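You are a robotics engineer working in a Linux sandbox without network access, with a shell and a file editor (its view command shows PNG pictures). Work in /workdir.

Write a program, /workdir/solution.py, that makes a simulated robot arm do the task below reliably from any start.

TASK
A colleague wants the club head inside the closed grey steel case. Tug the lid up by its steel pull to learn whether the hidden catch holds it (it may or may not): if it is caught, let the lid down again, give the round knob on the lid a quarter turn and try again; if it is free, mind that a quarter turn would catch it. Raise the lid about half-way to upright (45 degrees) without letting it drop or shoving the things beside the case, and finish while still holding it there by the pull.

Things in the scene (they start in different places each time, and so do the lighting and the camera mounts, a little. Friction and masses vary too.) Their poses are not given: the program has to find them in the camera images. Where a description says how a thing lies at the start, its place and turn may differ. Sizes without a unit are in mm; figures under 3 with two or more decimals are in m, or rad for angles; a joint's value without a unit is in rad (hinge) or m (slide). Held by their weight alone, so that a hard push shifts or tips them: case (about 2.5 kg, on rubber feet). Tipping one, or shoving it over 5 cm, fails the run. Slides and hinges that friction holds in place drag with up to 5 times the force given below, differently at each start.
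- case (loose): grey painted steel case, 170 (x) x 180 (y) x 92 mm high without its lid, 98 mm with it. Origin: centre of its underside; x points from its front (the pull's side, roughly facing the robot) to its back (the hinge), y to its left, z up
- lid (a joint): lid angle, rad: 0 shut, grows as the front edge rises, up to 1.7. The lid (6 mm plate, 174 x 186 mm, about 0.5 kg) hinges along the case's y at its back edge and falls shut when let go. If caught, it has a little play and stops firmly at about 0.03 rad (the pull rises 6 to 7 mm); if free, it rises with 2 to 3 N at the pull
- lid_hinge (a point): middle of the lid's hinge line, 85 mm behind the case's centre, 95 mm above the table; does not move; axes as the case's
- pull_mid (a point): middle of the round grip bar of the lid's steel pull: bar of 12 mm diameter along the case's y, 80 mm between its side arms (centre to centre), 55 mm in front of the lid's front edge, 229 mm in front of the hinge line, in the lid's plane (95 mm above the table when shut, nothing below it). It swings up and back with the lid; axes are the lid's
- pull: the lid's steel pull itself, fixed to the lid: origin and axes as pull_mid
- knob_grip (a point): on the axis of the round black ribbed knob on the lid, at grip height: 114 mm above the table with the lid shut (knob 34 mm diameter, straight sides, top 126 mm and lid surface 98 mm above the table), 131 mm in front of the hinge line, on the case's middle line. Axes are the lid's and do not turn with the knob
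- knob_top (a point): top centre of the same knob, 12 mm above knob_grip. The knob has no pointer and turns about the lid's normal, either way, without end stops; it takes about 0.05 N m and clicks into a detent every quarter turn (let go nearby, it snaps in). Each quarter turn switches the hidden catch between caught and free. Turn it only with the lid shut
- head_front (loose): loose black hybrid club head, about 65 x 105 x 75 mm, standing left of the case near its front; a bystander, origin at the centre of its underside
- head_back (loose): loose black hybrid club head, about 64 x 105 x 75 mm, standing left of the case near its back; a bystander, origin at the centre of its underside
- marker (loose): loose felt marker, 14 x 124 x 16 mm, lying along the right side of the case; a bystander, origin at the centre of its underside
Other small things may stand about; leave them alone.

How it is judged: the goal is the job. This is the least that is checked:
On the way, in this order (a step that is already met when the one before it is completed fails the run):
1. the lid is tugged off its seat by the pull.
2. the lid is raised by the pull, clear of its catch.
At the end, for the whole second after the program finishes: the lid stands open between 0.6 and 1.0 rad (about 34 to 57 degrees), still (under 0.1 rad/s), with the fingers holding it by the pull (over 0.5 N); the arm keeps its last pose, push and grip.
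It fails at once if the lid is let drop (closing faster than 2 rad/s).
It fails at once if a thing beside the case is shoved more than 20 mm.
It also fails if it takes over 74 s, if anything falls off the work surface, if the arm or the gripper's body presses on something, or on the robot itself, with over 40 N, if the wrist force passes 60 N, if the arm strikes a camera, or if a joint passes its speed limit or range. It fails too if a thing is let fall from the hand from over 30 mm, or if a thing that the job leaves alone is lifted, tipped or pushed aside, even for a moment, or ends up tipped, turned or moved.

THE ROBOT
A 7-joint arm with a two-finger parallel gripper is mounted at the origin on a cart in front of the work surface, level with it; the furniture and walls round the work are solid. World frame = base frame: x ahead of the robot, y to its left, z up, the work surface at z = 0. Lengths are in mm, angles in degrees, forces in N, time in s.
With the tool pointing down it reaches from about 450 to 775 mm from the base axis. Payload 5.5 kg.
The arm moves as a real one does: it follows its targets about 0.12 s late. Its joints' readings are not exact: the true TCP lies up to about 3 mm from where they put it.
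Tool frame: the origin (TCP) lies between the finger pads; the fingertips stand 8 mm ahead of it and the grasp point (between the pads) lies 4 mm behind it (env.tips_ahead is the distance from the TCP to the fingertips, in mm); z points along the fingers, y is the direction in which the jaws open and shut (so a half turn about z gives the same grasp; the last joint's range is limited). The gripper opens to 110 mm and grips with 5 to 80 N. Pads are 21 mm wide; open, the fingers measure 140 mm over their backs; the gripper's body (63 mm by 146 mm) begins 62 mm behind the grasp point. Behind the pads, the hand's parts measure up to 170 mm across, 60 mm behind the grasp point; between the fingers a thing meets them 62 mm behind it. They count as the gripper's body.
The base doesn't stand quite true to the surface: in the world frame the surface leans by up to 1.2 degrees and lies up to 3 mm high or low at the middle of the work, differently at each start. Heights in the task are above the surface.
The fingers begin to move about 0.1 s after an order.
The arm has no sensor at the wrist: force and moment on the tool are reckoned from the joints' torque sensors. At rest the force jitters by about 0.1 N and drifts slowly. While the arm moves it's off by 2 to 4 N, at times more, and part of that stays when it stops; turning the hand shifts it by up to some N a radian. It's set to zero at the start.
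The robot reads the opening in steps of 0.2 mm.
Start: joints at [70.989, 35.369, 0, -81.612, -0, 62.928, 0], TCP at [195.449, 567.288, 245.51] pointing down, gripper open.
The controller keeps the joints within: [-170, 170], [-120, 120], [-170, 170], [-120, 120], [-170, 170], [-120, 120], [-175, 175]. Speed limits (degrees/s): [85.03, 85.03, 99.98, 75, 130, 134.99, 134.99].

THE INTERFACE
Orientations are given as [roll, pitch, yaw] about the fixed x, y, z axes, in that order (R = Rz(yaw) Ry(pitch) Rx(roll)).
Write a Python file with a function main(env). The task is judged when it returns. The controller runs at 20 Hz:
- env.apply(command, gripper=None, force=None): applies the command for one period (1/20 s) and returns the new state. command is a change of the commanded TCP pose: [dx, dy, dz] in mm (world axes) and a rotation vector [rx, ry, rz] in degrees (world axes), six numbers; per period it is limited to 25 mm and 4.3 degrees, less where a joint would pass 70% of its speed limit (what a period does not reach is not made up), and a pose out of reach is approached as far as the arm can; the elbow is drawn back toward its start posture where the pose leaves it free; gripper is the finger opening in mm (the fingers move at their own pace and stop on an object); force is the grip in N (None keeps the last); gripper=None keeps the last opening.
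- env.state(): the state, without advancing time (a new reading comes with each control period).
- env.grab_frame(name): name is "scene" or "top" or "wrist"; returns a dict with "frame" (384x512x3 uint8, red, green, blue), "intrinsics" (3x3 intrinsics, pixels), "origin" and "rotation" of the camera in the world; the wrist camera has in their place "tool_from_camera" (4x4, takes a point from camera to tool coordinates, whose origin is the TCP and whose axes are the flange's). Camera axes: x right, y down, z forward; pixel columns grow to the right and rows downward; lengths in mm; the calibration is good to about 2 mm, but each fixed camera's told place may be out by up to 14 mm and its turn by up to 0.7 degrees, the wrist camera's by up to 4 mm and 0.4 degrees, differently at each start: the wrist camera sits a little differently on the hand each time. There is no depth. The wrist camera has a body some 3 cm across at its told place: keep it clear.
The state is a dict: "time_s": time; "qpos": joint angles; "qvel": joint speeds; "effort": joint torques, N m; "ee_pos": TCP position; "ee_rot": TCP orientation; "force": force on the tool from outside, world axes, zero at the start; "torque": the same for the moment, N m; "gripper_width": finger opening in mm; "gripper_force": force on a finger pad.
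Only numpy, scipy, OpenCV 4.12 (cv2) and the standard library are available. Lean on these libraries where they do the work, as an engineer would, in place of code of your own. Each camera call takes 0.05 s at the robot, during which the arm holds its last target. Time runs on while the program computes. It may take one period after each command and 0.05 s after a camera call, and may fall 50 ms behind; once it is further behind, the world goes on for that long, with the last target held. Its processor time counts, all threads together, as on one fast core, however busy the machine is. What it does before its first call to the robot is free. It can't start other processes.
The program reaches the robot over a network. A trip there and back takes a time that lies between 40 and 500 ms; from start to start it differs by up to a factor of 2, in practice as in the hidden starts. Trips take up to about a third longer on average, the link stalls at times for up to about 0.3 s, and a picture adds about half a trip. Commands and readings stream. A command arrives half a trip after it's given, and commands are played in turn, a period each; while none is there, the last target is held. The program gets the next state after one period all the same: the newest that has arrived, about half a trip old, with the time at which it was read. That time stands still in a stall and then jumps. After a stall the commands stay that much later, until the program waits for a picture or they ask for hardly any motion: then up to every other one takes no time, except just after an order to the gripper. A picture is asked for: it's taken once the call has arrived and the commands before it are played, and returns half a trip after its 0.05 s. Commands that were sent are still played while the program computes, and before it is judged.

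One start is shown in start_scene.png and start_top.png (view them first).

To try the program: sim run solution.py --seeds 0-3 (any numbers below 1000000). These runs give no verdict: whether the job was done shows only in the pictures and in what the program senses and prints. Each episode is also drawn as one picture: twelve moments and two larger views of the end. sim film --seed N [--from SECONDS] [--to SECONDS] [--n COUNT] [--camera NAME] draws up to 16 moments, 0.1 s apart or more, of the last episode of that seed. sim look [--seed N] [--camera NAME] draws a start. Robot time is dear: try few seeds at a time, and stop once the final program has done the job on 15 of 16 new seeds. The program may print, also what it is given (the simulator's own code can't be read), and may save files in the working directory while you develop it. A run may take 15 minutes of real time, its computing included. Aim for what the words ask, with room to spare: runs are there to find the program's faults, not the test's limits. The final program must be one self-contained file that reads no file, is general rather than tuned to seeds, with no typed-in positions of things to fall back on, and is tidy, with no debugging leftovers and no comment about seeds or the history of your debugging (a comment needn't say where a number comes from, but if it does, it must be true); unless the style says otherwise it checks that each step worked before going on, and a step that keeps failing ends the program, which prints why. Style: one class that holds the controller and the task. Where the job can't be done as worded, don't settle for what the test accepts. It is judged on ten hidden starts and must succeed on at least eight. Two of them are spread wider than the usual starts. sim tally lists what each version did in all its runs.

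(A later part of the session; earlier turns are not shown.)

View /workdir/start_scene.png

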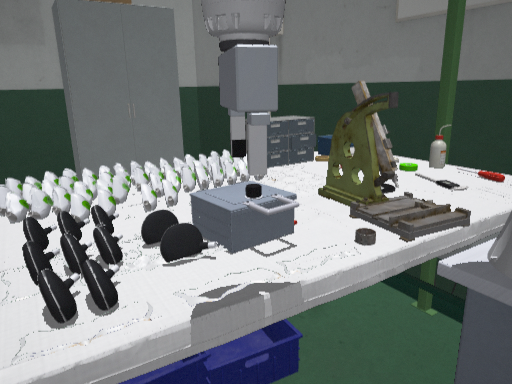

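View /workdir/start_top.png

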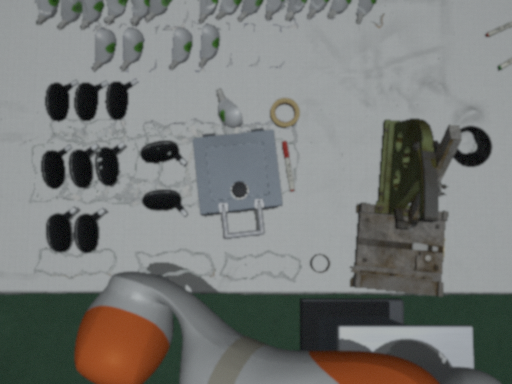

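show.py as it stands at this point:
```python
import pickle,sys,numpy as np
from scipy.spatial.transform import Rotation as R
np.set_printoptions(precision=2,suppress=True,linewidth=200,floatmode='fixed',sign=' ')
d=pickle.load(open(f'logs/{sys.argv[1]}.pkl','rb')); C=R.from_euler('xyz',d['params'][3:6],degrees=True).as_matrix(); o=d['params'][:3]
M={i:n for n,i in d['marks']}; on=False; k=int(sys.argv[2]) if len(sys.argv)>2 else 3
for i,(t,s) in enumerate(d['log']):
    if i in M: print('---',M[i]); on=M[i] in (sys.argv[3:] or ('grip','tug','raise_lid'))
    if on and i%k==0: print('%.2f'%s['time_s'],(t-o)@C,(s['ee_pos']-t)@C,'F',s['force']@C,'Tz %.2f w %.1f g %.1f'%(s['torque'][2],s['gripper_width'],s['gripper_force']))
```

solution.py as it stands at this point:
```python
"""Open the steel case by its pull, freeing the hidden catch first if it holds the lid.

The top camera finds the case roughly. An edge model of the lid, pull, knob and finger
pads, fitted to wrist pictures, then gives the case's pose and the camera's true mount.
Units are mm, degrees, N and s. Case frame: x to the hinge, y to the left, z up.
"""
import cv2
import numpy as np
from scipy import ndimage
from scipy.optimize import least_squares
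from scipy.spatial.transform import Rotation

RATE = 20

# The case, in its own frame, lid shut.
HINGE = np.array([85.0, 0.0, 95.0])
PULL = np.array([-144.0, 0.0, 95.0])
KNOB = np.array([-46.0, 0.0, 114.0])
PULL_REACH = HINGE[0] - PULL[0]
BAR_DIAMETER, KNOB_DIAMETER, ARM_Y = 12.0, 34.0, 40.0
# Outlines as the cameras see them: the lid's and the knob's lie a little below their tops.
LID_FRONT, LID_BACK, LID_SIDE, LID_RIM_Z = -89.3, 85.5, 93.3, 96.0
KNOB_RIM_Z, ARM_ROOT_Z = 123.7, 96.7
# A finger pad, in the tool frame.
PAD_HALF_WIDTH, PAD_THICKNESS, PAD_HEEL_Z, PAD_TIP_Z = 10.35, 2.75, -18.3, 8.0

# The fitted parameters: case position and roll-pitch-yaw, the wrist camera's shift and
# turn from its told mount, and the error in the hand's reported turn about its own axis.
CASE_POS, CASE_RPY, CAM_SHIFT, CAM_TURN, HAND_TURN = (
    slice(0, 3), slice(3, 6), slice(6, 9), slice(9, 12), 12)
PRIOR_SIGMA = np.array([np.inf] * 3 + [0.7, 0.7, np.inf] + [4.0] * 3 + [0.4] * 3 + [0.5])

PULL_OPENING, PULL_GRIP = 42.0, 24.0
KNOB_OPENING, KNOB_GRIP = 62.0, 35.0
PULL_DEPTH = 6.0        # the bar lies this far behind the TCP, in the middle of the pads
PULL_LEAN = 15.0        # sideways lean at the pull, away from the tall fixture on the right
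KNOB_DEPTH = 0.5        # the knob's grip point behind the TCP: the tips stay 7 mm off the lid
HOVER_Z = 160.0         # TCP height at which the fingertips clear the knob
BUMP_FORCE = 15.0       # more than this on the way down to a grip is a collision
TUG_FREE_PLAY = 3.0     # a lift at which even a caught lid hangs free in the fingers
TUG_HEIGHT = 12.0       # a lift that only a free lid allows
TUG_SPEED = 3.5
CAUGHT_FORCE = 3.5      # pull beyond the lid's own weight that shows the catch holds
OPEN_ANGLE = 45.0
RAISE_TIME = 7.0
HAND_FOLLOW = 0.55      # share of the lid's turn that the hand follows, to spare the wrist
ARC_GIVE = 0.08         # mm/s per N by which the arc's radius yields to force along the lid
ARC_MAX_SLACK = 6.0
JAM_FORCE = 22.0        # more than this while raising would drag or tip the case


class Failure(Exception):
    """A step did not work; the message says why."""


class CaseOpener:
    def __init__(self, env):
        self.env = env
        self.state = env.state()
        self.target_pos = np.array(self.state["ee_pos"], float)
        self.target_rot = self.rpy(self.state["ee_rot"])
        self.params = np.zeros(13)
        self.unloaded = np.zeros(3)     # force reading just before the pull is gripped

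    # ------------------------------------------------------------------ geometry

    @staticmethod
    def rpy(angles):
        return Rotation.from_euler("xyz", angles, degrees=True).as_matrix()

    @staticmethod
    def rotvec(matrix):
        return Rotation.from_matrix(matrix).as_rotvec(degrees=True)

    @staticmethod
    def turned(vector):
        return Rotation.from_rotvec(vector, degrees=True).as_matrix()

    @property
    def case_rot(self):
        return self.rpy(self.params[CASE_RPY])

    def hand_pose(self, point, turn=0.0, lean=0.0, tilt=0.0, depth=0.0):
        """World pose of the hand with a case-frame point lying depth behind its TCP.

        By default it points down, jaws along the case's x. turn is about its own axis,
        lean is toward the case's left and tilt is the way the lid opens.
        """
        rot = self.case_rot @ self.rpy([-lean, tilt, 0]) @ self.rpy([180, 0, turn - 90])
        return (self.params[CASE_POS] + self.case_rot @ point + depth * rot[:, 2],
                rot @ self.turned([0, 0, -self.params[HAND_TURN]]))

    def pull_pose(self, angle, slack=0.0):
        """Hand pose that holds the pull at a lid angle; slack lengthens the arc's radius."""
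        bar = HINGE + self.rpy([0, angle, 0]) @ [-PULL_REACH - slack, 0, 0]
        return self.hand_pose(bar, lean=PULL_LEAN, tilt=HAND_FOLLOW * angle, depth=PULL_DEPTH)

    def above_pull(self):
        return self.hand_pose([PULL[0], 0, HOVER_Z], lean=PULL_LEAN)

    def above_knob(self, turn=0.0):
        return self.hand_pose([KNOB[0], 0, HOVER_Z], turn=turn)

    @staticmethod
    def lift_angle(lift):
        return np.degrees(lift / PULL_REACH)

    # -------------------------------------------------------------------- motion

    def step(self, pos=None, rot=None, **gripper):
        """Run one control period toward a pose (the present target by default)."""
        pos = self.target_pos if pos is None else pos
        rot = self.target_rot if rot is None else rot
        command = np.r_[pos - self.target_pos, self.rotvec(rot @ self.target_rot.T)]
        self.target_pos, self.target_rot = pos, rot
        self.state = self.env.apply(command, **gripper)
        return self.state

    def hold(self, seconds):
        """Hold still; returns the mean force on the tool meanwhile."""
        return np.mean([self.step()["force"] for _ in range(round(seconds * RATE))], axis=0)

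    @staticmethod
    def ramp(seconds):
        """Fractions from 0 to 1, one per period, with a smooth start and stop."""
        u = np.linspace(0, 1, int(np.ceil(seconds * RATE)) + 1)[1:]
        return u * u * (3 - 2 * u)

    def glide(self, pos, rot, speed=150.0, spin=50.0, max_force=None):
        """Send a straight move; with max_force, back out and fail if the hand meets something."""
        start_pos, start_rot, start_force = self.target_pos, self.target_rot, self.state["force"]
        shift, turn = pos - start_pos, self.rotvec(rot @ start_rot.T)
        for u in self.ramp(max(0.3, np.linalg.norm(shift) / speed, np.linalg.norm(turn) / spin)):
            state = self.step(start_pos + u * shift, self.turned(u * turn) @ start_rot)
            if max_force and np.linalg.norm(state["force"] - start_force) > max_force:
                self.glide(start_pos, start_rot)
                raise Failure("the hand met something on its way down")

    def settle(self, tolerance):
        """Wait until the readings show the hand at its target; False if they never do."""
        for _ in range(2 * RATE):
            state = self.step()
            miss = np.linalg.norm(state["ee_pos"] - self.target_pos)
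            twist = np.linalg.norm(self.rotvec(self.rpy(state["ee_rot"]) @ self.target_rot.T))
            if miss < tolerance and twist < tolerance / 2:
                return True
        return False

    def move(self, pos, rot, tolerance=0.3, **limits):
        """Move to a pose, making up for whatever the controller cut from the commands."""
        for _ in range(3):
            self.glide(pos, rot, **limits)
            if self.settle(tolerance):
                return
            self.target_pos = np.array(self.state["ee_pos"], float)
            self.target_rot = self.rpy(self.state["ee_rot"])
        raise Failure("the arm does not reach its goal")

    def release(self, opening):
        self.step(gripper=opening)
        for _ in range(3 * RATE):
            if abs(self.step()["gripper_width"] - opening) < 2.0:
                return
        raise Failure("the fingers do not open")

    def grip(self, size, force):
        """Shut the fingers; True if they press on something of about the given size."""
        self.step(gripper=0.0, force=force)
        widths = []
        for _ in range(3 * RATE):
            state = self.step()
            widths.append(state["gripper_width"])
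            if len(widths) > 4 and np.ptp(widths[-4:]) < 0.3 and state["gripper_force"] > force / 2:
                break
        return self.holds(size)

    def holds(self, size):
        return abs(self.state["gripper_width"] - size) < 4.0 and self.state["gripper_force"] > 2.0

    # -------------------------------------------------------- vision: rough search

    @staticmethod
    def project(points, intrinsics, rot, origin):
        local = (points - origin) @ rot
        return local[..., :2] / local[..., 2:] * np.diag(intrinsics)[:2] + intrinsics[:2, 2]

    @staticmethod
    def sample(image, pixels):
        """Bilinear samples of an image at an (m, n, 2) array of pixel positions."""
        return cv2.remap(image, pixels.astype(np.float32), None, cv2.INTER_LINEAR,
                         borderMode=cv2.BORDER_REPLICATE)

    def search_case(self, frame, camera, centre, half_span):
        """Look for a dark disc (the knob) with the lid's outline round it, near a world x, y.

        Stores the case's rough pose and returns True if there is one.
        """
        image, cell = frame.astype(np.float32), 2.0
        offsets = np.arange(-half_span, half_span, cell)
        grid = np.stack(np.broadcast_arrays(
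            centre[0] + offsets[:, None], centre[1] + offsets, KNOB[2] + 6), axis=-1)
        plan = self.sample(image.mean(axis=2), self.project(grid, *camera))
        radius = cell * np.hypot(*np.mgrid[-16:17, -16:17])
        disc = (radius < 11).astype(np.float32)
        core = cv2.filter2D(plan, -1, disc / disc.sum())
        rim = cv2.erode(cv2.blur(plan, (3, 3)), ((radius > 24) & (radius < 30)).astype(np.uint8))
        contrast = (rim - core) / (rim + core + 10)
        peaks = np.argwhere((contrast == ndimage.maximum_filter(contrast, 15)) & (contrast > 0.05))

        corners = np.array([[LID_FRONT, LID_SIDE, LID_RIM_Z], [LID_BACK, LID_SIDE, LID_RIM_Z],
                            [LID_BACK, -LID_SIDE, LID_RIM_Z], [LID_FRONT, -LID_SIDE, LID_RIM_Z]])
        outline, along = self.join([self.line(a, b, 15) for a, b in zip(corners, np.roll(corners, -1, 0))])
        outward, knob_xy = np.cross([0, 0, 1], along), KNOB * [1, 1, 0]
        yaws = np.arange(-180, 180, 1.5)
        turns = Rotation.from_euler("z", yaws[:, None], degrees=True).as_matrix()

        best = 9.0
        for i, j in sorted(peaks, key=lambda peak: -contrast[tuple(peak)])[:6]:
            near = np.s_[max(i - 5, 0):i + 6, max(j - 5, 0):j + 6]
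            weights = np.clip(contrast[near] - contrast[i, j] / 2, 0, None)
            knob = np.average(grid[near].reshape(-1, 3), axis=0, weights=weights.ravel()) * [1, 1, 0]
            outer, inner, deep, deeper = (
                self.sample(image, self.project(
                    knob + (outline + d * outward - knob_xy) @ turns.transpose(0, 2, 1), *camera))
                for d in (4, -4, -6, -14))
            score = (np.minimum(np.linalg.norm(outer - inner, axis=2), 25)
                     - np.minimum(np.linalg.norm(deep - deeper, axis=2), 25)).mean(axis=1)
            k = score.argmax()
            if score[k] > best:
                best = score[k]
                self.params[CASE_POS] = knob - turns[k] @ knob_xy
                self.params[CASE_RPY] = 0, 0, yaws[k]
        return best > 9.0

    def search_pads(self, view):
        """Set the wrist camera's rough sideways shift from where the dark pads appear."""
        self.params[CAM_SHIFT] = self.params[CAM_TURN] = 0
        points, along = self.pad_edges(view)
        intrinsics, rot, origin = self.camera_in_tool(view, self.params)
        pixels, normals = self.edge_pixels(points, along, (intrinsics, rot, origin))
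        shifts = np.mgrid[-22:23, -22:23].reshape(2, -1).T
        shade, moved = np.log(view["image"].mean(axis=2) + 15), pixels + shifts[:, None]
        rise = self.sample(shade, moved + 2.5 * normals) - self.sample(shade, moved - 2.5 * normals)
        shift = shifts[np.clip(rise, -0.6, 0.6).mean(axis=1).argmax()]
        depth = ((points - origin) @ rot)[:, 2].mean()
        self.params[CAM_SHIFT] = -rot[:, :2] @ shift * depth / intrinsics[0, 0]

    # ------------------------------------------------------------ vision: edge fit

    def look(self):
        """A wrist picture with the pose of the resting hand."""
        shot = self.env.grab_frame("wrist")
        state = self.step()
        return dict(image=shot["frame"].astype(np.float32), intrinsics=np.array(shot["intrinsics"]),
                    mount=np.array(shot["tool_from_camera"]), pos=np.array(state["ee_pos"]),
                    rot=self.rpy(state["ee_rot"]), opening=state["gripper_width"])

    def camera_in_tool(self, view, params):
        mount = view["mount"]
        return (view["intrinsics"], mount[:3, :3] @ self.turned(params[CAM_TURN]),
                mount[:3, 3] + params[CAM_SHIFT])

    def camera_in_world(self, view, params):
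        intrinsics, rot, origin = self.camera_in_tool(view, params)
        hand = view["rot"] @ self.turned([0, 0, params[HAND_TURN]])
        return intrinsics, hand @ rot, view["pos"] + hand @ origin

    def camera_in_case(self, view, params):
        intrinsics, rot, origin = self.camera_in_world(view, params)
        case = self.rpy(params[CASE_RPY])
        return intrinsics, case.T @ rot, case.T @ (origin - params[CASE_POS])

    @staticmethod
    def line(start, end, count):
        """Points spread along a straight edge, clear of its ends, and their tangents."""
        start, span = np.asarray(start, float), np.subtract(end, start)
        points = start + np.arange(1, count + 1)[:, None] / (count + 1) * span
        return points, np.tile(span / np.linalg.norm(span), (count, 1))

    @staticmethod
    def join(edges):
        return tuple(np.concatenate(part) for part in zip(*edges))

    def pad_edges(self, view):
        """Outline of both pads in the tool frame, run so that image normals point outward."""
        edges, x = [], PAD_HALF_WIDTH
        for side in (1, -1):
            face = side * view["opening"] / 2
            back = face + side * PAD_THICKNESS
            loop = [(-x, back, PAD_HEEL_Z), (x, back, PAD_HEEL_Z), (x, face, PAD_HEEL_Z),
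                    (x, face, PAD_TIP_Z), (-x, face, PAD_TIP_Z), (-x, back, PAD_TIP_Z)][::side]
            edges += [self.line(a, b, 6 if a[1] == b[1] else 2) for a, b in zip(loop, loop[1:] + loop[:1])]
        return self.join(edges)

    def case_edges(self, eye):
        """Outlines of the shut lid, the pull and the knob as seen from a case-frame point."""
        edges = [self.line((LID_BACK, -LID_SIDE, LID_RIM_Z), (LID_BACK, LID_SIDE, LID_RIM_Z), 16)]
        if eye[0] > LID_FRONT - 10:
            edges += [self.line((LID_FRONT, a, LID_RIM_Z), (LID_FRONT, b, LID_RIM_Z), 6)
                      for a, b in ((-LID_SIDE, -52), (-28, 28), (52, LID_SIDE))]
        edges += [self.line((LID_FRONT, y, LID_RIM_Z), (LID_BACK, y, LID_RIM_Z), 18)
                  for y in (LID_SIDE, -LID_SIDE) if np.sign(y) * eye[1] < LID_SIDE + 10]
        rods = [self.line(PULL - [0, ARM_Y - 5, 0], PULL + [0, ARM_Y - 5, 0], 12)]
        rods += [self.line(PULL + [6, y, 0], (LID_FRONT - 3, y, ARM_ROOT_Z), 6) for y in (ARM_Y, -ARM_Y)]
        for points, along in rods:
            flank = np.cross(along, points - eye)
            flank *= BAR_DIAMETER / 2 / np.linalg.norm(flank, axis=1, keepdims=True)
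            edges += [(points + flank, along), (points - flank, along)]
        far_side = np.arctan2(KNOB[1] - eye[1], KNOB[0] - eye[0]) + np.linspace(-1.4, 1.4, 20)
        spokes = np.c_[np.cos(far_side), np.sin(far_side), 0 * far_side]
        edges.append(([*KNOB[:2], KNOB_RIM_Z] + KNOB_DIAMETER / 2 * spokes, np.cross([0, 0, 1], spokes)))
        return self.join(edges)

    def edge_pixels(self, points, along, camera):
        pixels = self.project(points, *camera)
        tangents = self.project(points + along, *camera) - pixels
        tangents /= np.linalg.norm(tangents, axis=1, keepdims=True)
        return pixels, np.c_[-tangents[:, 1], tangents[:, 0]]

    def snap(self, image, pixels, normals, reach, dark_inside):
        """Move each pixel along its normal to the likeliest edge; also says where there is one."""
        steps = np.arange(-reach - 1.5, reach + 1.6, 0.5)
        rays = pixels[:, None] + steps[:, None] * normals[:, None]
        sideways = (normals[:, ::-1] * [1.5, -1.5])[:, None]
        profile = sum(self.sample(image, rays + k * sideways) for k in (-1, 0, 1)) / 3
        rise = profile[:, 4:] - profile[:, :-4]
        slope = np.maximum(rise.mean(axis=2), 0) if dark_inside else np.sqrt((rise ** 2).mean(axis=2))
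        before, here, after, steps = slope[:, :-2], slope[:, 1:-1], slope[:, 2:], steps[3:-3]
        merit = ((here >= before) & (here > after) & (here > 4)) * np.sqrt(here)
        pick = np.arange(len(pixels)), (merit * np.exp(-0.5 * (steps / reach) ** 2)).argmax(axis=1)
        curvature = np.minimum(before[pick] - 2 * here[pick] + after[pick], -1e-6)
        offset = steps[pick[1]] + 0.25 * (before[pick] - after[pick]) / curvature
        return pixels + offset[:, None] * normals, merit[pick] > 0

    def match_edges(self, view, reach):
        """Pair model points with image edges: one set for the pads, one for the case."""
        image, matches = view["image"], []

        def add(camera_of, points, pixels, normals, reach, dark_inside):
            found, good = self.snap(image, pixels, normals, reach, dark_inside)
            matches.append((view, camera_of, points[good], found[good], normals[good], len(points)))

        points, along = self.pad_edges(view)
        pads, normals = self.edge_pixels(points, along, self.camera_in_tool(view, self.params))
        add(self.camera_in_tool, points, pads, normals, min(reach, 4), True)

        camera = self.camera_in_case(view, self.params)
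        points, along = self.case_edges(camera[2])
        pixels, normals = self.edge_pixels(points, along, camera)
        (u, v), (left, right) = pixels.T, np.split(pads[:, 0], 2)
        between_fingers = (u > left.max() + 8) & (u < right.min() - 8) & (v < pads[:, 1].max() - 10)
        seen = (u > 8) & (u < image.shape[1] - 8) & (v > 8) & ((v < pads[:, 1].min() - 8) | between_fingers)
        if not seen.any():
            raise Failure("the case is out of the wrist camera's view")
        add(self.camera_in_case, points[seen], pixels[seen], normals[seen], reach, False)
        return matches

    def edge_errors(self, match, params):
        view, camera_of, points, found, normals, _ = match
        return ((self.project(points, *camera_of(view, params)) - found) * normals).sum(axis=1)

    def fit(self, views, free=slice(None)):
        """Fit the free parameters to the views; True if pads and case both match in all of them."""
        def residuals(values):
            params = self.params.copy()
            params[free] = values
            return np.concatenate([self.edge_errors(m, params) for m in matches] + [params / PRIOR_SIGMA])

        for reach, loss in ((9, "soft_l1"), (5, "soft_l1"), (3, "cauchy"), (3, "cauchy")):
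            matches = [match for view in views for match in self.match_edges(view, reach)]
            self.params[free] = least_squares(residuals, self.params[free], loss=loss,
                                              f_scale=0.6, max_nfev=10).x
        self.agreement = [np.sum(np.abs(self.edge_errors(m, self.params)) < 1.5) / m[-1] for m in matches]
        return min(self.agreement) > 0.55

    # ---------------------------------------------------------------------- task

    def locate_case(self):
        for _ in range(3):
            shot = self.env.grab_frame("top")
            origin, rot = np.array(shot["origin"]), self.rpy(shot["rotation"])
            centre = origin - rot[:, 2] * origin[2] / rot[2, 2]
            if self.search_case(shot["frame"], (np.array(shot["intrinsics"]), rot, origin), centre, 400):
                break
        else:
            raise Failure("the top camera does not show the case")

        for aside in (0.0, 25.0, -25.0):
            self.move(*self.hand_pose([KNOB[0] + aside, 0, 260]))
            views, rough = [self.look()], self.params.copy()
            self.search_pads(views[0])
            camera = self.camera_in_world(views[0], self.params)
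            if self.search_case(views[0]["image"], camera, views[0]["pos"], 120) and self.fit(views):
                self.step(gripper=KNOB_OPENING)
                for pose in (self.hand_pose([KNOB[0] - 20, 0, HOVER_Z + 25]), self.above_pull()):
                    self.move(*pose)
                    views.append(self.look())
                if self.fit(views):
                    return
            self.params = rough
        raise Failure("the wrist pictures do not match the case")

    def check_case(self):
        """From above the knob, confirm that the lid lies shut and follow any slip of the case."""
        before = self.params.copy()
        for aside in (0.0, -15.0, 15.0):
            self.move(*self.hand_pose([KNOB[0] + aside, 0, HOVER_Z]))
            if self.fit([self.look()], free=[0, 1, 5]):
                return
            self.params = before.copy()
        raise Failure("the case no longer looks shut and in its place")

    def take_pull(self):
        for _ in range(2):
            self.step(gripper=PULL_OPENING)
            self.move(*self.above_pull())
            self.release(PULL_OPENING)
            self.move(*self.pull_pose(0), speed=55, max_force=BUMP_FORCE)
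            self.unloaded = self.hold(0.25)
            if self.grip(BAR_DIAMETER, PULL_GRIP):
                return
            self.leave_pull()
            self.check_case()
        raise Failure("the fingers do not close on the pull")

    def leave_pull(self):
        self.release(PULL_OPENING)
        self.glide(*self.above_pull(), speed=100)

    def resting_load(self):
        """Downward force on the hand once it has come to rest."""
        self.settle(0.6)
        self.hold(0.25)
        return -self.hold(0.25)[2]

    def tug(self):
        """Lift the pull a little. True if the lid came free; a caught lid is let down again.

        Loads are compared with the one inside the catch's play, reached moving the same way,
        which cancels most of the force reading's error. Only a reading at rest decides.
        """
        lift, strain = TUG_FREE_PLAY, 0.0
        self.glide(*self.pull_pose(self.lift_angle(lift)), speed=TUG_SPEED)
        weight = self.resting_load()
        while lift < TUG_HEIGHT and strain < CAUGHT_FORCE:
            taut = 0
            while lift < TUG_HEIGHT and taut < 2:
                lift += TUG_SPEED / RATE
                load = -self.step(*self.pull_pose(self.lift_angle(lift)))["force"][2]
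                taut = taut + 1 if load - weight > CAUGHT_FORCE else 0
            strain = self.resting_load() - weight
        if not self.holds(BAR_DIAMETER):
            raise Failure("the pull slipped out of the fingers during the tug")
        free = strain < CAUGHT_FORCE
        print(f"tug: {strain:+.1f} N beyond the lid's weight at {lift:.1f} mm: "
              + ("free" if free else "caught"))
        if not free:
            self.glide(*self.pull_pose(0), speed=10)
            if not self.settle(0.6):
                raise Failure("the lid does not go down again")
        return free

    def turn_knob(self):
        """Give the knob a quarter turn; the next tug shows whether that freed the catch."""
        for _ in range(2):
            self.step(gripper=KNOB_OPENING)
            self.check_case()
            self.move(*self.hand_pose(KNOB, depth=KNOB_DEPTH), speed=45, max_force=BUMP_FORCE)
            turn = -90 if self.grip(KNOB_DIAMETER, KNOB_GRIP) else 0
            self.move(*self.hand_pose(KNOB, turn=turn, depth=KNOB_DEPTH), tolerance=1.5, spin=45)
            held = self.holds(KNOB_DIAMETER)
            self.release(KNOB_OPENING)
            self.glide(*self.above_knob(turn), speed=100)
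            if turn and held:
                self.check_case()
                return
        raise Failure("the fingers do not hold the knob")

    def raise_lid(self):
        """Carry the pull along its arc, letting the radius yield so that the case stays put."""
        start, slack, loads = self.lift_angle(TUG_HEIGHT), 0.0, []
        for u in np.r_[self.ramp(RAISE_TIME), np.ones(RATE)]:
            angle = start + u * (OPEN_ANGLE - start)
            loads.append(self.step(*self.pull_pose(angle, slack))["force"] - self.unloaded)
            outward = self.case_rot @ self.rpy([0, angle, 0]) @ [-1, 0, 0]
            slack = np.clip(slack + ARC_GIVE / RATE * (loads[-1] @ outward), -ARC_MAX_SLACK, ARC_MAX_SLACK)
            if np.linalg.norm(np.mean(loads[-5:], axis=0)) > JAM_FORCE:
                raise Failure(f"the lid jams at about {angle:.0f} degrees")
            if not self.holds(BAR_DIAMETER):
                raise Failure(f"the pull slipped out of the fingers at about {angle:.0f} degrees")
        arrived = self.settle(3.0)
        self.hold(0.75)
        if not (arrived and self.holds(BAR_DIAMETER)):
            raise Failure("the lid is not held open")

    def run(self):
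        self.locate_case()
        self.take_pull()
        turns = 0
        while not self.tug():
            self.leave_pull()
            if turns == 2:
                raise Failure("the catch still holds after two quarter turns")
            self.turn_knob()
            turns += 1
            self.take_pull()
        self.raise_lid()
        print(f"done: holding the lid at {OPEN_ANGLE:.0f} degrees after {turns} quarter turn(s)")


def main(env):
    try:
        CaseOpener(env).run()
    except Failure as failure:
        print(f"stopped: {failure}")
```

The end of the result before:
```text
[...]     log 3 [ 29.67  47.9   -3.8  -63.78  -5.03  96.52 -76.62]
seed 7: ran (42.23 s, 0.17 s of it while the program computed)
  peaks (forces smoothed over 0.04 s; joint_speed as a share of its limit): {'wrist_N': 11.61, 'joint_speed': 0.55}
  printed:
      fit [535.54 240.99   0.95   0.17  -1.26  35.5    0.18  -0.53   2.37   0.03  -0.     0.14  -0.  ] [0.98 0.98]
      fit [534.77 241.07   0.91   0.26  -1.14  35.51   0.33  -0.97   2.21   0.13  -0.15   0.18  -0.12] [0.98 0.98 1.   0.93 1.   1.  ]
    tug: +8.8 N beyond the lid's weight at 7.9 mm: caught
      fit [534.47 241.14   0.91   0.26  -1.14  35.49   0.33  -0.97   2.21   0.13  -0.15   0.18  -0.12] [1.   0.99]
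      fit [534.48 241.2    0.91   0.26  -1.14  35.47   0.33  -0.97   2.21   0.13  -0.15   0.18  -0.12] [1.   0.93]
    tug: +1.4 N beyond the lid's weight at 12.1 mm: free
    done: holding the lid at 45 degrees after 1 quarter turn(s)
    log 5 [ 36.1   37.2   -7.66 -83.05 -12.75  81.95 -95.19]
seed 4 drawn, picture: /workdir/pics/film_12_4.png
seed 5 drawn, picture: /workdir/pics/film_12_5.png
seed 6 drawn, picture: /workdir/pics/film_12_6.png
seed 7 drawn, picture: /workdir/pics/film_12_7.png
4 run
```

```bash
cd /workdir; for i in 2 3 4 5; do python3 show.py $i 14 raise_lid | grep -v -e ---; echo; done; python3 show.py 5 3 tug | head -40
```

View /workdir/pics/film_12_5.png

```text
12.65 [-143.79   -1.55  102.10] [-0.21 -0.06 -0.79] F [ 3.83 -5.87 -2.67] Tz 0.13 w 11.4 g 24.0
13.35 [-143.22   -1.55  110.47] [-0.44 -0.14 -3.10] F [ 3.29 -6.89 -2.13] Tz 0.14 w 11.4 g 24.0
14.05 [-141.39   -1.55  125.93] [-0.91 -0.20 -4.82] F [ 2.02 -9.03 -2.42] Tz 0.24 w 11.4 g 24.0
14.76 [-137.36   -1.55  146.26] [-1.53 -0.24 -5.67] F [ 1.70 -9.83 -3.11] Tz 0.34 w 11.4 g 24.0
15.43 [-130.50   -1.55  169.11] [-2.58 -0.30 -6.93] F [ 1.38 -9.34 -1.62] Tz 0.38 w 11.4 g 24.0
16.13 [-120.80   -1.55  192.13] [-3.41 -0.32 -6.79] F [ 0.59 -9.13 -1.99] Tz 0.41 w 11.4 g 24.0
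16.86 [-109.11   -1.55  213.22] [-4.02 -0.35 -6.22] F [ -0.50 -10.38  -1.76] Tz 0.56 w 11.4 g 24.0
17.55 [-97.05  -1.55 230.69] [-4.10 -0.40 -5.12] F [  1.08 -11.14  -0.79] Tz 0.66 w 11.4 g 24.0
18.25 [-86.68  -1.55 243.35] [-3.33 -0.42 -3.49] F [ -1.08 -11.95  -0.28] Tz 0.82 w 11.4 g 24.0
18.95 [-80.30  -1.55 250.39] [-1.81 -0.44 -1.60] F [ -0.60 -11.41   0.45] Tz 0.81 w 11.4 g 24.0
19.63 [-79.24  -1.55 251.55] [-0.29 -0.42  0.00] F [  0.49 -11.04   0.17] Tz 0.79 w 11.4 g 24.0
20.35 [-79.24  -1.55 251.55] [-0.28 -0.42  0.01] F [  0.67 -10.76   0.01] Tz 0.79 w 11.4 g 24.0
21.05 [-79.24  -1.55 251.55] [-0.29 -0.42  0.01] F [  0.76 -10.97   0.19] Tz 0.79 w 11.4 g 24.0

13.87 [-143.78   -1.55  102.10] [-0.13 -0.13 -0.82] F [-1.80 -2.54 -5.37] Tz 0.38 w 11.4 g 24.0
14.57 [-143.18   -1.55  110.47] [-0.41 -0.11 -3.26] F [-3.79 -0.95 -4.67] Tz 0.21 w 11.4 g 24.0
15.27 [-141.38   -1.55  125.93] [-1.30 -0.16 -8.53] F [-3.27 -1.88 -4.71] Tz 0.18 w 11.4 g 24.0
15.97 [-137.34   -1.55  146.26] [ -2.56  -0.26 -10.69] F [-4.48 -3.79 -5.69] Tz 0.31 w 11.4 g 24.0
16.67 [-130.50   -1.55  169.11] [ -4.03  -0.31 -11.66] F [-4.37 -3.88 -4.86] Tz 0.17 w 11.4 g 24.0
17.37 [-120.83   -1.55  192.15] [ -5.41  -0.33 -11.46] F [-5.81 -3.80 -4.01] Tz 0.12 w 11.4 g 24.0
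18.05 [-109.19   -1.55  213.27] [ -6.52  -0.31 -10.75] F [-8.00 -4.42 -3.96] Tz 0.42 w 11.4 g 24.0
18.77 [-97.20  -1.55 230.81] [-6.18 -0.35 -8.26] F [-7.76 -5.67 -3.14] Tz 0.49 w 11.4 g 24.0
19.46 [-86.86  -1.55 243.51] [-5.18 -0.35 -5.86] F [-7.14 -5.83 -1.92] Tz 0.57 w 11.4 g 24.0
20.15 [-80.50  -1.55 250.58] [-2.94 -0.37 -2.98] F [-7.15 -3.99 -1.41] Tz 0.20 w 11.4 g 24.0
20.87 [-79.47  -1.55 251.78] [-0.20 -0.37 -0.12] F [-7.15 -6.38 -2.29] Tz 0.73 w 11.4 g 24.0
21.56 [-79.48  -1.55 251.79] [-0.17 -0.33 -0.07] F [-7.15 -5.88 -2.92] Tz 0.72 w 11.4 g 24.0
22.27 [-79.48  -1.55 251.79] [-0.17 -0.34 -0.07] F [-7.09 -5.86 -2.81] Tz 0.71 w 11.4 g 24.0

31.31 [-143.84   -1.55  101.30] [-0.05 -0.03 -0.05] F [-1.41 -1.33 -4.47] Tz 0.18 w 11.4 g 24.0
32.01 [-143.47   -1.55  107.26] [-0.27 -0.04 -2.31] F [-2.69 -2.05 -4.63] Tz 0.10 w 11.4 g 24.0
32.70 [-142.14   -1.55  120.93] [-0.66 -0.07 -4.23] F [-2.68 -2.43 -4.86] Tz 0.11 w 11.4 g 24.0
33.41 [-138.80   -1.55  140.10] [-1.32 -0.12 -5.21] F [-3.35 -2.39 -4.76] Tz 0.16 w 11.4 g 24.0
34.11 [-132.81   -1.55  162.48] [-2.19 -0.17 -6.14] F [-3.98 -3.14 -2.67] Tz 0.04 w 11.4 g 24.0
34.81 [-123.89   -1.55  185.70] [-3.90 -0.20 -8.28] F [-6.18 -3.00 -2.70] Tz 0.13 w 11.4 g 24.0
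35.50 [-112.72   -1.55  207.59] [-4.78 -0.24 -7.80] F [-6.07 -3.07 -0.95] Tz 0.08 w 11.4 g 24.0
36.21 [-100.64   -1.55  226.31] [-4.79 -0.25 -6.20] F [-6.04 -3.27 -0.99] Tz 0.00 w 11.4 g 24.0
36.90 [-89.63  -1.55 240.53] [-4.28 -0.27 -4.60] F [-8.58 -2.93 -0.24] Tz 0.10 w 11.4 g 24.0
37.60 [-81.93  -1.55 249.33] [-3.82 -0.27 -3.68] F [-7.19 -4.65  0.06] Tz 0.10 w 11.4 g 24.0
38.30 [-79.59  -1.55 251.90] [-0.91 -0.27 -0.51] F [-6.26 -3.17 -0.39] Tz 0.17 w 11.4 g 24.0
39.00 [-79.63  -1.55 251.94] [-0.35 -0.27  0.04] F [-5.59 -3.99 -1.17] Tz 0.19 w 11.4 g 24.0
39.70 [-79.64  -1.55 251.95] [-0.35 -0.26  0.04] F [-5.50 -4.05 -1.10] Tz 0.19 w 11.4 g 24.0

32.23 [-143.59   -1.55  105.26] [-0.26 -0.03 -2.22] F [-0.35  1.84 -3.68] Tz 0.10 w 11.4 g 24.0
32.94 [-142.51   -1.55  117.45] [-0.62 -0.05 -4.20] F [-1.33  1.15 -4.57] Tz 0.04 w 11.4 g 24.0
33.63 [-139.70   -1.55  135.63] [-1.31 -0.10 -5.92] F [-2.19  0.24 -4.59] Tz 0.00 w 11.4 g 24.0
34.33 [-134.35   -1.55  157.53] [-2.24 -0.15 -7.05] F [-2.96 -0.43 -4.55] Tz -0.01 w 11.4 g 24.0
35.03 [-126.07   -1.55  180.78] [-3.08 -0.22 -6.94] F [-3.35 -2.54 -4.71] Tz 0.03 w 11.4 g 24.0
35.74 [-115.29   -1.55  203.13] [-3.61 -0.21 -6.19] F [-5.01 -0.78 -3.12] Tz -0.02 w 11.4 g 24.0
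36.44 [-103.22   -1.55  222.65] [-3.85 -0.23 -5.19] F [-5.96 -0.93 -1.49] Tz -0.04 w 11.4 g 24.0
37.12 [-91.79  -1.55 237.92] [-3.71 -0.23 -4.18] F [-4.34 -1.59 -2.15] Tz 0.10 w 11.4 g 24.0
37.83 [-83.15  -1.55 247.90] [-2.52 -0.24 -2.34] F [-5.46 -1.17 -1.98] Tz 0.03 w 11.4 g 24.0
38.52 [-79.55  -1.55 251.82] [-0.85 -0.25 -0.53] F [-5.69 -1.29 -1.60] Tz 0.02 w 11.4 g 24.0
39.24 [-79.56  -1.55 251.87] [-0.31 -0.25  0.00] F [-4.08 -1.52 -1.87] Tz 0.14 w 11.4 g 24.0
39.94 [-79.57  -1.55 251.88] [-0.30 -0.24  0.01] F [-3.85 -1.56 -2.07] Tz 0.14 w 11.4 g 24.0

--- take_pull
--- release
--- grip
--- tug
9.25 [-143.84   -1.92   89.31] [-0.19 -0.03 -0.12] F [-3.20  2.00  1.39] Tz -0.10 w 11.4 g 24.0
9.39 [-143.85   -1.92   89.77] [-0.19 -0.03 -0.55] F [-2.96  1.87 -0.20] Tz -0.08 w 11.4 g 24.0
9.56 [-143.85   -1.92   90.45] [-0.19 -0.01 -0.91] F [-2.25  2.16 -2.56] Tz -0.01 w 11.4 g 24.0
9.69 [-143.86   -1.92   91.19] [-0.20 -0.05 -1.11] F [-2.57  1.46 -1.99] Tz -0.05 w 11.4 g 24.0
9.85 [-143.86   -1.92   91.82] [-0.19 -0.04 -0.97] F [-2.76  0.83 -2.40] Tz -0.09 w 11.4 g 24.0
9.98 [-143.86   -1.92   92.18] [-0.19 -0.05 -0.71] F [-2.26  1.16 -2.58] Tz -0.01 w 11.4 g 24.0
10.13 [-143.86   -1.92   92.20] [-0.18 -0.00 -0.25] F [-1.86  2.11 -2.72] Tz 0.02 w 11.4 g 24.0
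10.31 [-143.86   -1.92   92.20] [-0.18 -0.01 -0.08] F [-2.05  2.29 -3.05] Tz 0.03 w 11.4 g 24.0
10.45 [-143.86   -1.92   92.20] [-0.18 -0.02 -0.07] F [-2.03  2.24 -3.04] Tz 0.03 w 11.4 g 24.0
10.60 [-143.86   -1.92   92.20] [-0.18 -0.02 -0.06] F [-1.90  2.02 -3.28] Tz 0.02 w 11.4 g 24.0
10.76 [-143.86   -1.92   92.73] [-0.19 -0.03 -0.58] F [-1.95  1.95 -3.33] Tz 0.03 w 11.4 g 24.0
10.91 [-143.86   -1.92   93.25] [-0.20 -0.05 -0.74] F [-1.59  1.53 -2.99] Tz 0.04 w 11.4 g 24.0
11.06 [-143.86   -1.92   93.78] [-0.19 -0.01 -0.76] F [-1.18  2.57 -3.60] Tz 0.10 w 11.4 g 24.0
11.21 [-143.86   -1.92   94.30] [-0.19 -0.02 -0.77] F [-0.95  2.23 -3.69] Tz 0.07 w 11.4 g 24.0
11.34 [-143.85   -1.92   94.83] [-0.19 -0.02 -0.82] F [-1.04  1.19 -3.44] Tz 0.04 w 11.4 g 24.0
11.37 [-143.85   -1.92   95.35] [-0.19 -0.02 -1.25] F [-1.17  1.12 -3.64] Tz 0.04 w 11.4 g 24.0
11.66 [-143.84   -1.92   95.88] [-0.20 -0.03 -1.13] F [-0.92 -0.25 -3.78] Tz -0.01 w 11.4 g 24.0
11.81 [-143.83   -1.92   96.40] [-0.21 -0.02 -1.48] F [-0.95 -0.10 -3.97] Tz 0.01 w 11.4 g 24.0
11.93 [-143.82   -1.92   96.93] [-0.21 -0.04 -1.64] F [-0.56 -0.42 -6.67] Tz 0.02 w 11.4 g 24.0
12.10 [-143.82   -1.92   97.10] [-0.13  0.01 -1.26] F [  1.35  -1.04 -10.71] Tz 0.09 w 11.4 g 24.0
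12.26 [-143.82   -1.92   97.10] [ 0.05  0.04 -0.69] F [  3.61  -1.14 -11.69] Tz 0.20 w 11.4 g 24.0
12.41 [-143.82   -1.92   97.10] [ 0.19  0.08 -0.20] F [  4.08   0.02 -11.85] Tz 0.22 w 11.4 g 24.0
12.56 [-143.82   -1.92   97.10] [ 0.22  0.09 -0.10] F [  4.16   0.19 -11.96] Tz 0.21 w 11.4 g 24.0
12.71 [-143.82   -1.92   97.10] [ 0.22  0.10 -0.09] F [  4.17   0.28 -11.92] Tz 0.24 w 11.4 g 24.0
12.86 [-143.82   -1.92   97.01] [ 0.21  0.09 -0.01] F [  4.35  -0.05 -11.99] Tz 0.23 w 11.4 g 24.0
12.99 [-143.82   -1.92   95.87] [ 0.23  0.11  1.12] F [  4.20   0.24 -12.00] Tz 0.24 w 11.4 g 24.0
13.16 [-143.83   -1.92   93.89] [ 0.06  0.10  2.39] F [ 1.32  1.20 -9.54] Tz 0.10 w 11.4 g 24.0
13.31 [-143.83   -1.92   91.70] [-0.21  0.07  2.94] F [-2.30  2.52 -2.30] Tz -0.07 w 11.4 g 24.0
13.45 [-143.84   -1.92   89.93] [-0.22  0.08  2.73] F [-2.54  3.45 -1.77] Tz -0.04 w 11.4 g 24.0
13.61 [-143.84   -1.92   89.20] [-0.21  0.08  1.38] F [-2.39  3.82 -2.19] Tz -0.05 w 11.4 g 24.0
--- release
--- turn_knob
--- check_case
--- grip
--- release
--- check_case
```

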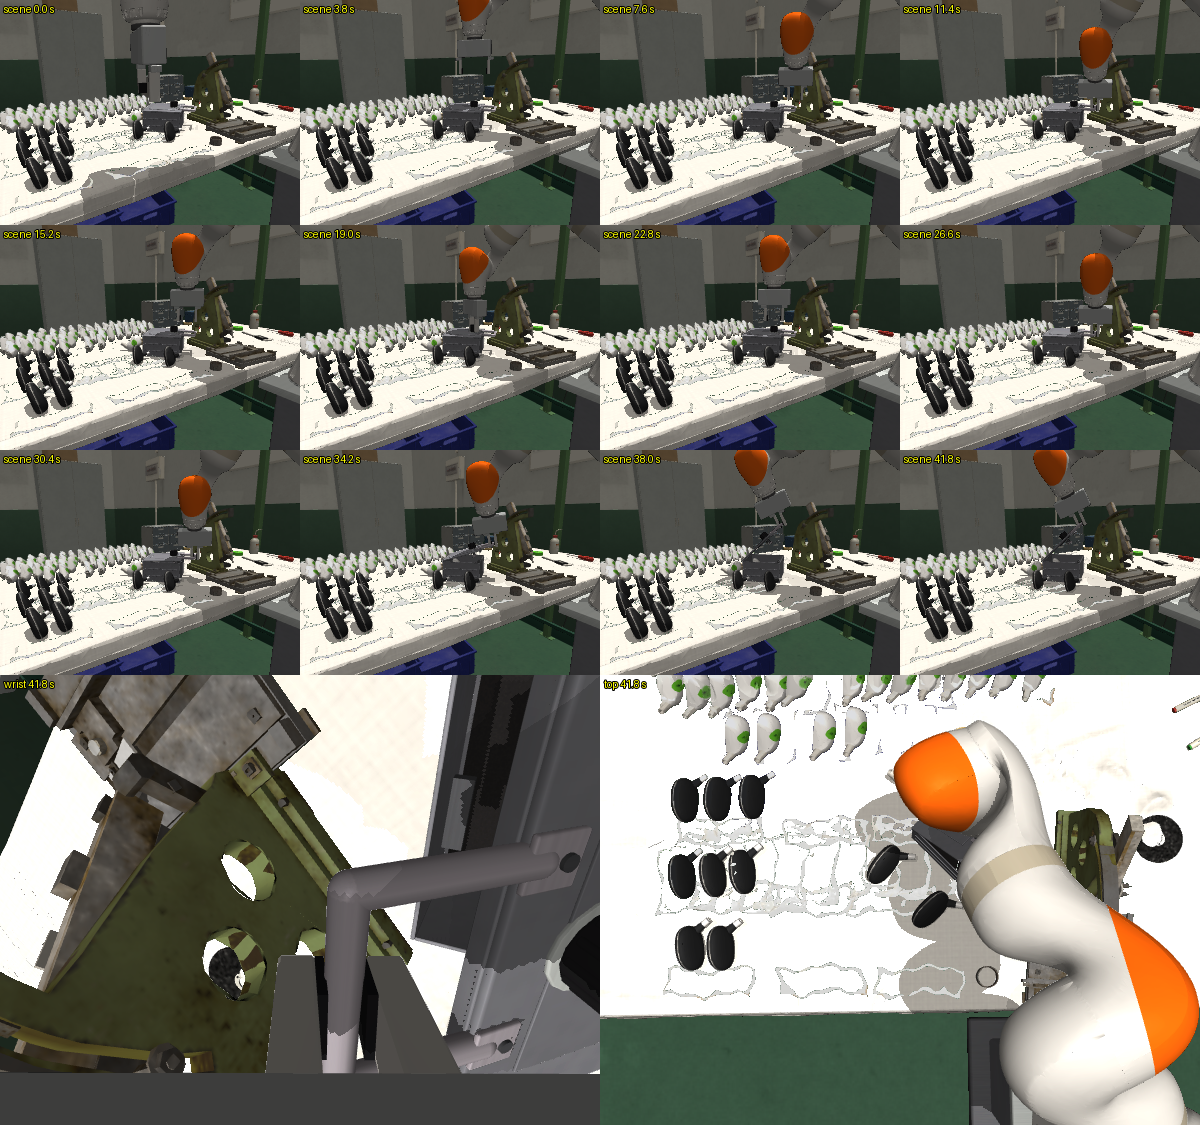

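```bash
cd /workdir; python3 - <<'E'
s=open('solution.py').read()
def rep(a,b):
    global s
    assert s.count(a)==1,(a,s.count(a)); s=s.replace(a,b)
rep('''angle, slack=0.0):
        """Hand pose that holds the pull at a lid angle; slack lengthens the arc's radius."""
        bar = HINGE + self.rpy([0, angle, 0]) @ [-PULL_REACH - slack, 0, 0]''','''angle, slack=0.0):
        """Hand pose that holds the pull at a lid angle; slack is an offset in the lid's axes."""
        bar = HINGE + self.rpy([0, angle, 0]) @ (PULL - HINGE + slack)''')
rep("letting the radius yield so that the case stays put","yielding in the lid's plane so that the case stays put")
rep("self.lift_angle(TUG_HEIGHT), 0.0, []","self.lift_angle(TUG_HEIGHT), np.zeros(3), []")
rep('''            outward = self.case_rot @ self.rpy([0, angle, 0]) @ [-1, 0, 0]
            slack = np.clip(slack + ARC_GIVE / RATE * (loads[-1] @ outward), -ARC_MAX_SLACK, ARC_MAX_SLACK)
''','''            in_plane = loads[-1] @ self.case_rot @ self.rpy([0, angle, 0]) * [1, 1, 0]
            slack = np.clip(slack + ARC_GIVE / RATE * in_plane, -ARC_MAX_SLACK, ARC_MAX_SLACK)
''')
rep("by which the arc's radius yields to force along the lid","by which the hand yields to force in the lid's plane")
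rep("min(reach, 4), True)","reach, True)")
open('solution.py','w').write(s)
E
cat > stress.py <<'E'
import pickle,glob,numpy as np,sys
from solution import *
np.set_printoptions(precision=2,suppress=True,linewidth=200)
class E:
    def state(s): return dict(ee_pos=[0,0,0],ee_rot=[0,0,0])
rng=np.random.default_rng(0)
for p in sorted(glob.glob('logs/*'),key=lambda p:int(p[5:-4]))[int(sys.argv[1]):]:
    d=pickle.load(open(p,'rb')); P=d['params']; out=[]
    for k in range(12):
        c=CaseOpener(E()); V=[]; e=rng.choice([-4.5,4.5],3); r=c.turned(rng.uniform(-.4,.4,3))
        for v in d['views'][:3]:
            m=v['mount'].copy(); m[:3,3]+=P[6:9]+e; m[:3,:3]=m[:3,:3]@c.turned(P[9:12])@r
            V.append({**v,'mount':m,'image':v['image'].astype(np.float32)})
        c.search_pads(V[0]); a=c.search_case(V[0]['image'],c.camera_in_world(V[0],c.params),V[0]['pos'],120)
        c.fit(V[:1]); g1=min(c.agreement); e1=np.abs(c.params[:3]-P[:3]).max(); c.fit(V)
        out.append([a,g1,e1,min(c.agreement),np.abs(c.params[:3]-P[:3]).max(),np.abs(c.params[3:6]-P[3:6]).max()])
    out=np.array(out); print(p,out.min(0),out.max(0))
E
python3 stress.py 0
python3 - <<'E'
import pickle,cv2,numpy as np
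from solution import *
class E:
    def state(s): return dict(ee_pos=[0,0,0],ee_rot=[0,0,0])
d=pickle.load(open('logs/0.pkl','rb')); c=CaseOpener(E()); c.params=d['params']; v=d['views'][0]
im=cv2.resize(v['image'],None,fx=3,fy=3,interpolation=cv2.INTER_CUBIC); v['image']=v['image'].astype(np.float32)
for m in c.match_edges(v,3):
    for q,e in zip(m[3],c.edge_errors(m,c.params)): cv2.circle(im,tuple(np.round(q*3+1).astype(int)),2,(255,0,0) if abs(e)>1.5 else (0,255,0),-1)
cv2.imwrite('m.png',im[...,::-1])
E
```

View /workdir/m.png

```text
logs/0.pkl [1.   0.77 0.17 0.76 0.03 0.01] [1.   0.78 2.74 0.78 0.25 0.07]
logs/1.pkl [1.   0.38 0.48 0.93 0.07 0.02] [1.   0.96 7.3  0.94 0.16 0.05]
logs/2.pkl [1.   0.98 0.1  0.96 0.02 0.  ] [1.   0.99 1.03 0.98 0.07 0.02]
logs/3.pkl [1.   0.77 0.88 1.   0.02 0.01] [1.   1.   2.21 1.   0.09 0.02]
logs/4.pkl [1.   0.8  0.26 0.99 0.15 0.06] [1.   1.   2.91 0.99 0.3  0.09]
logs/5.pkl [1.   0.97 0.09 0.93 0.19 0.03] [1.   0.98 1.36 0.93 0.29 0.06]
```

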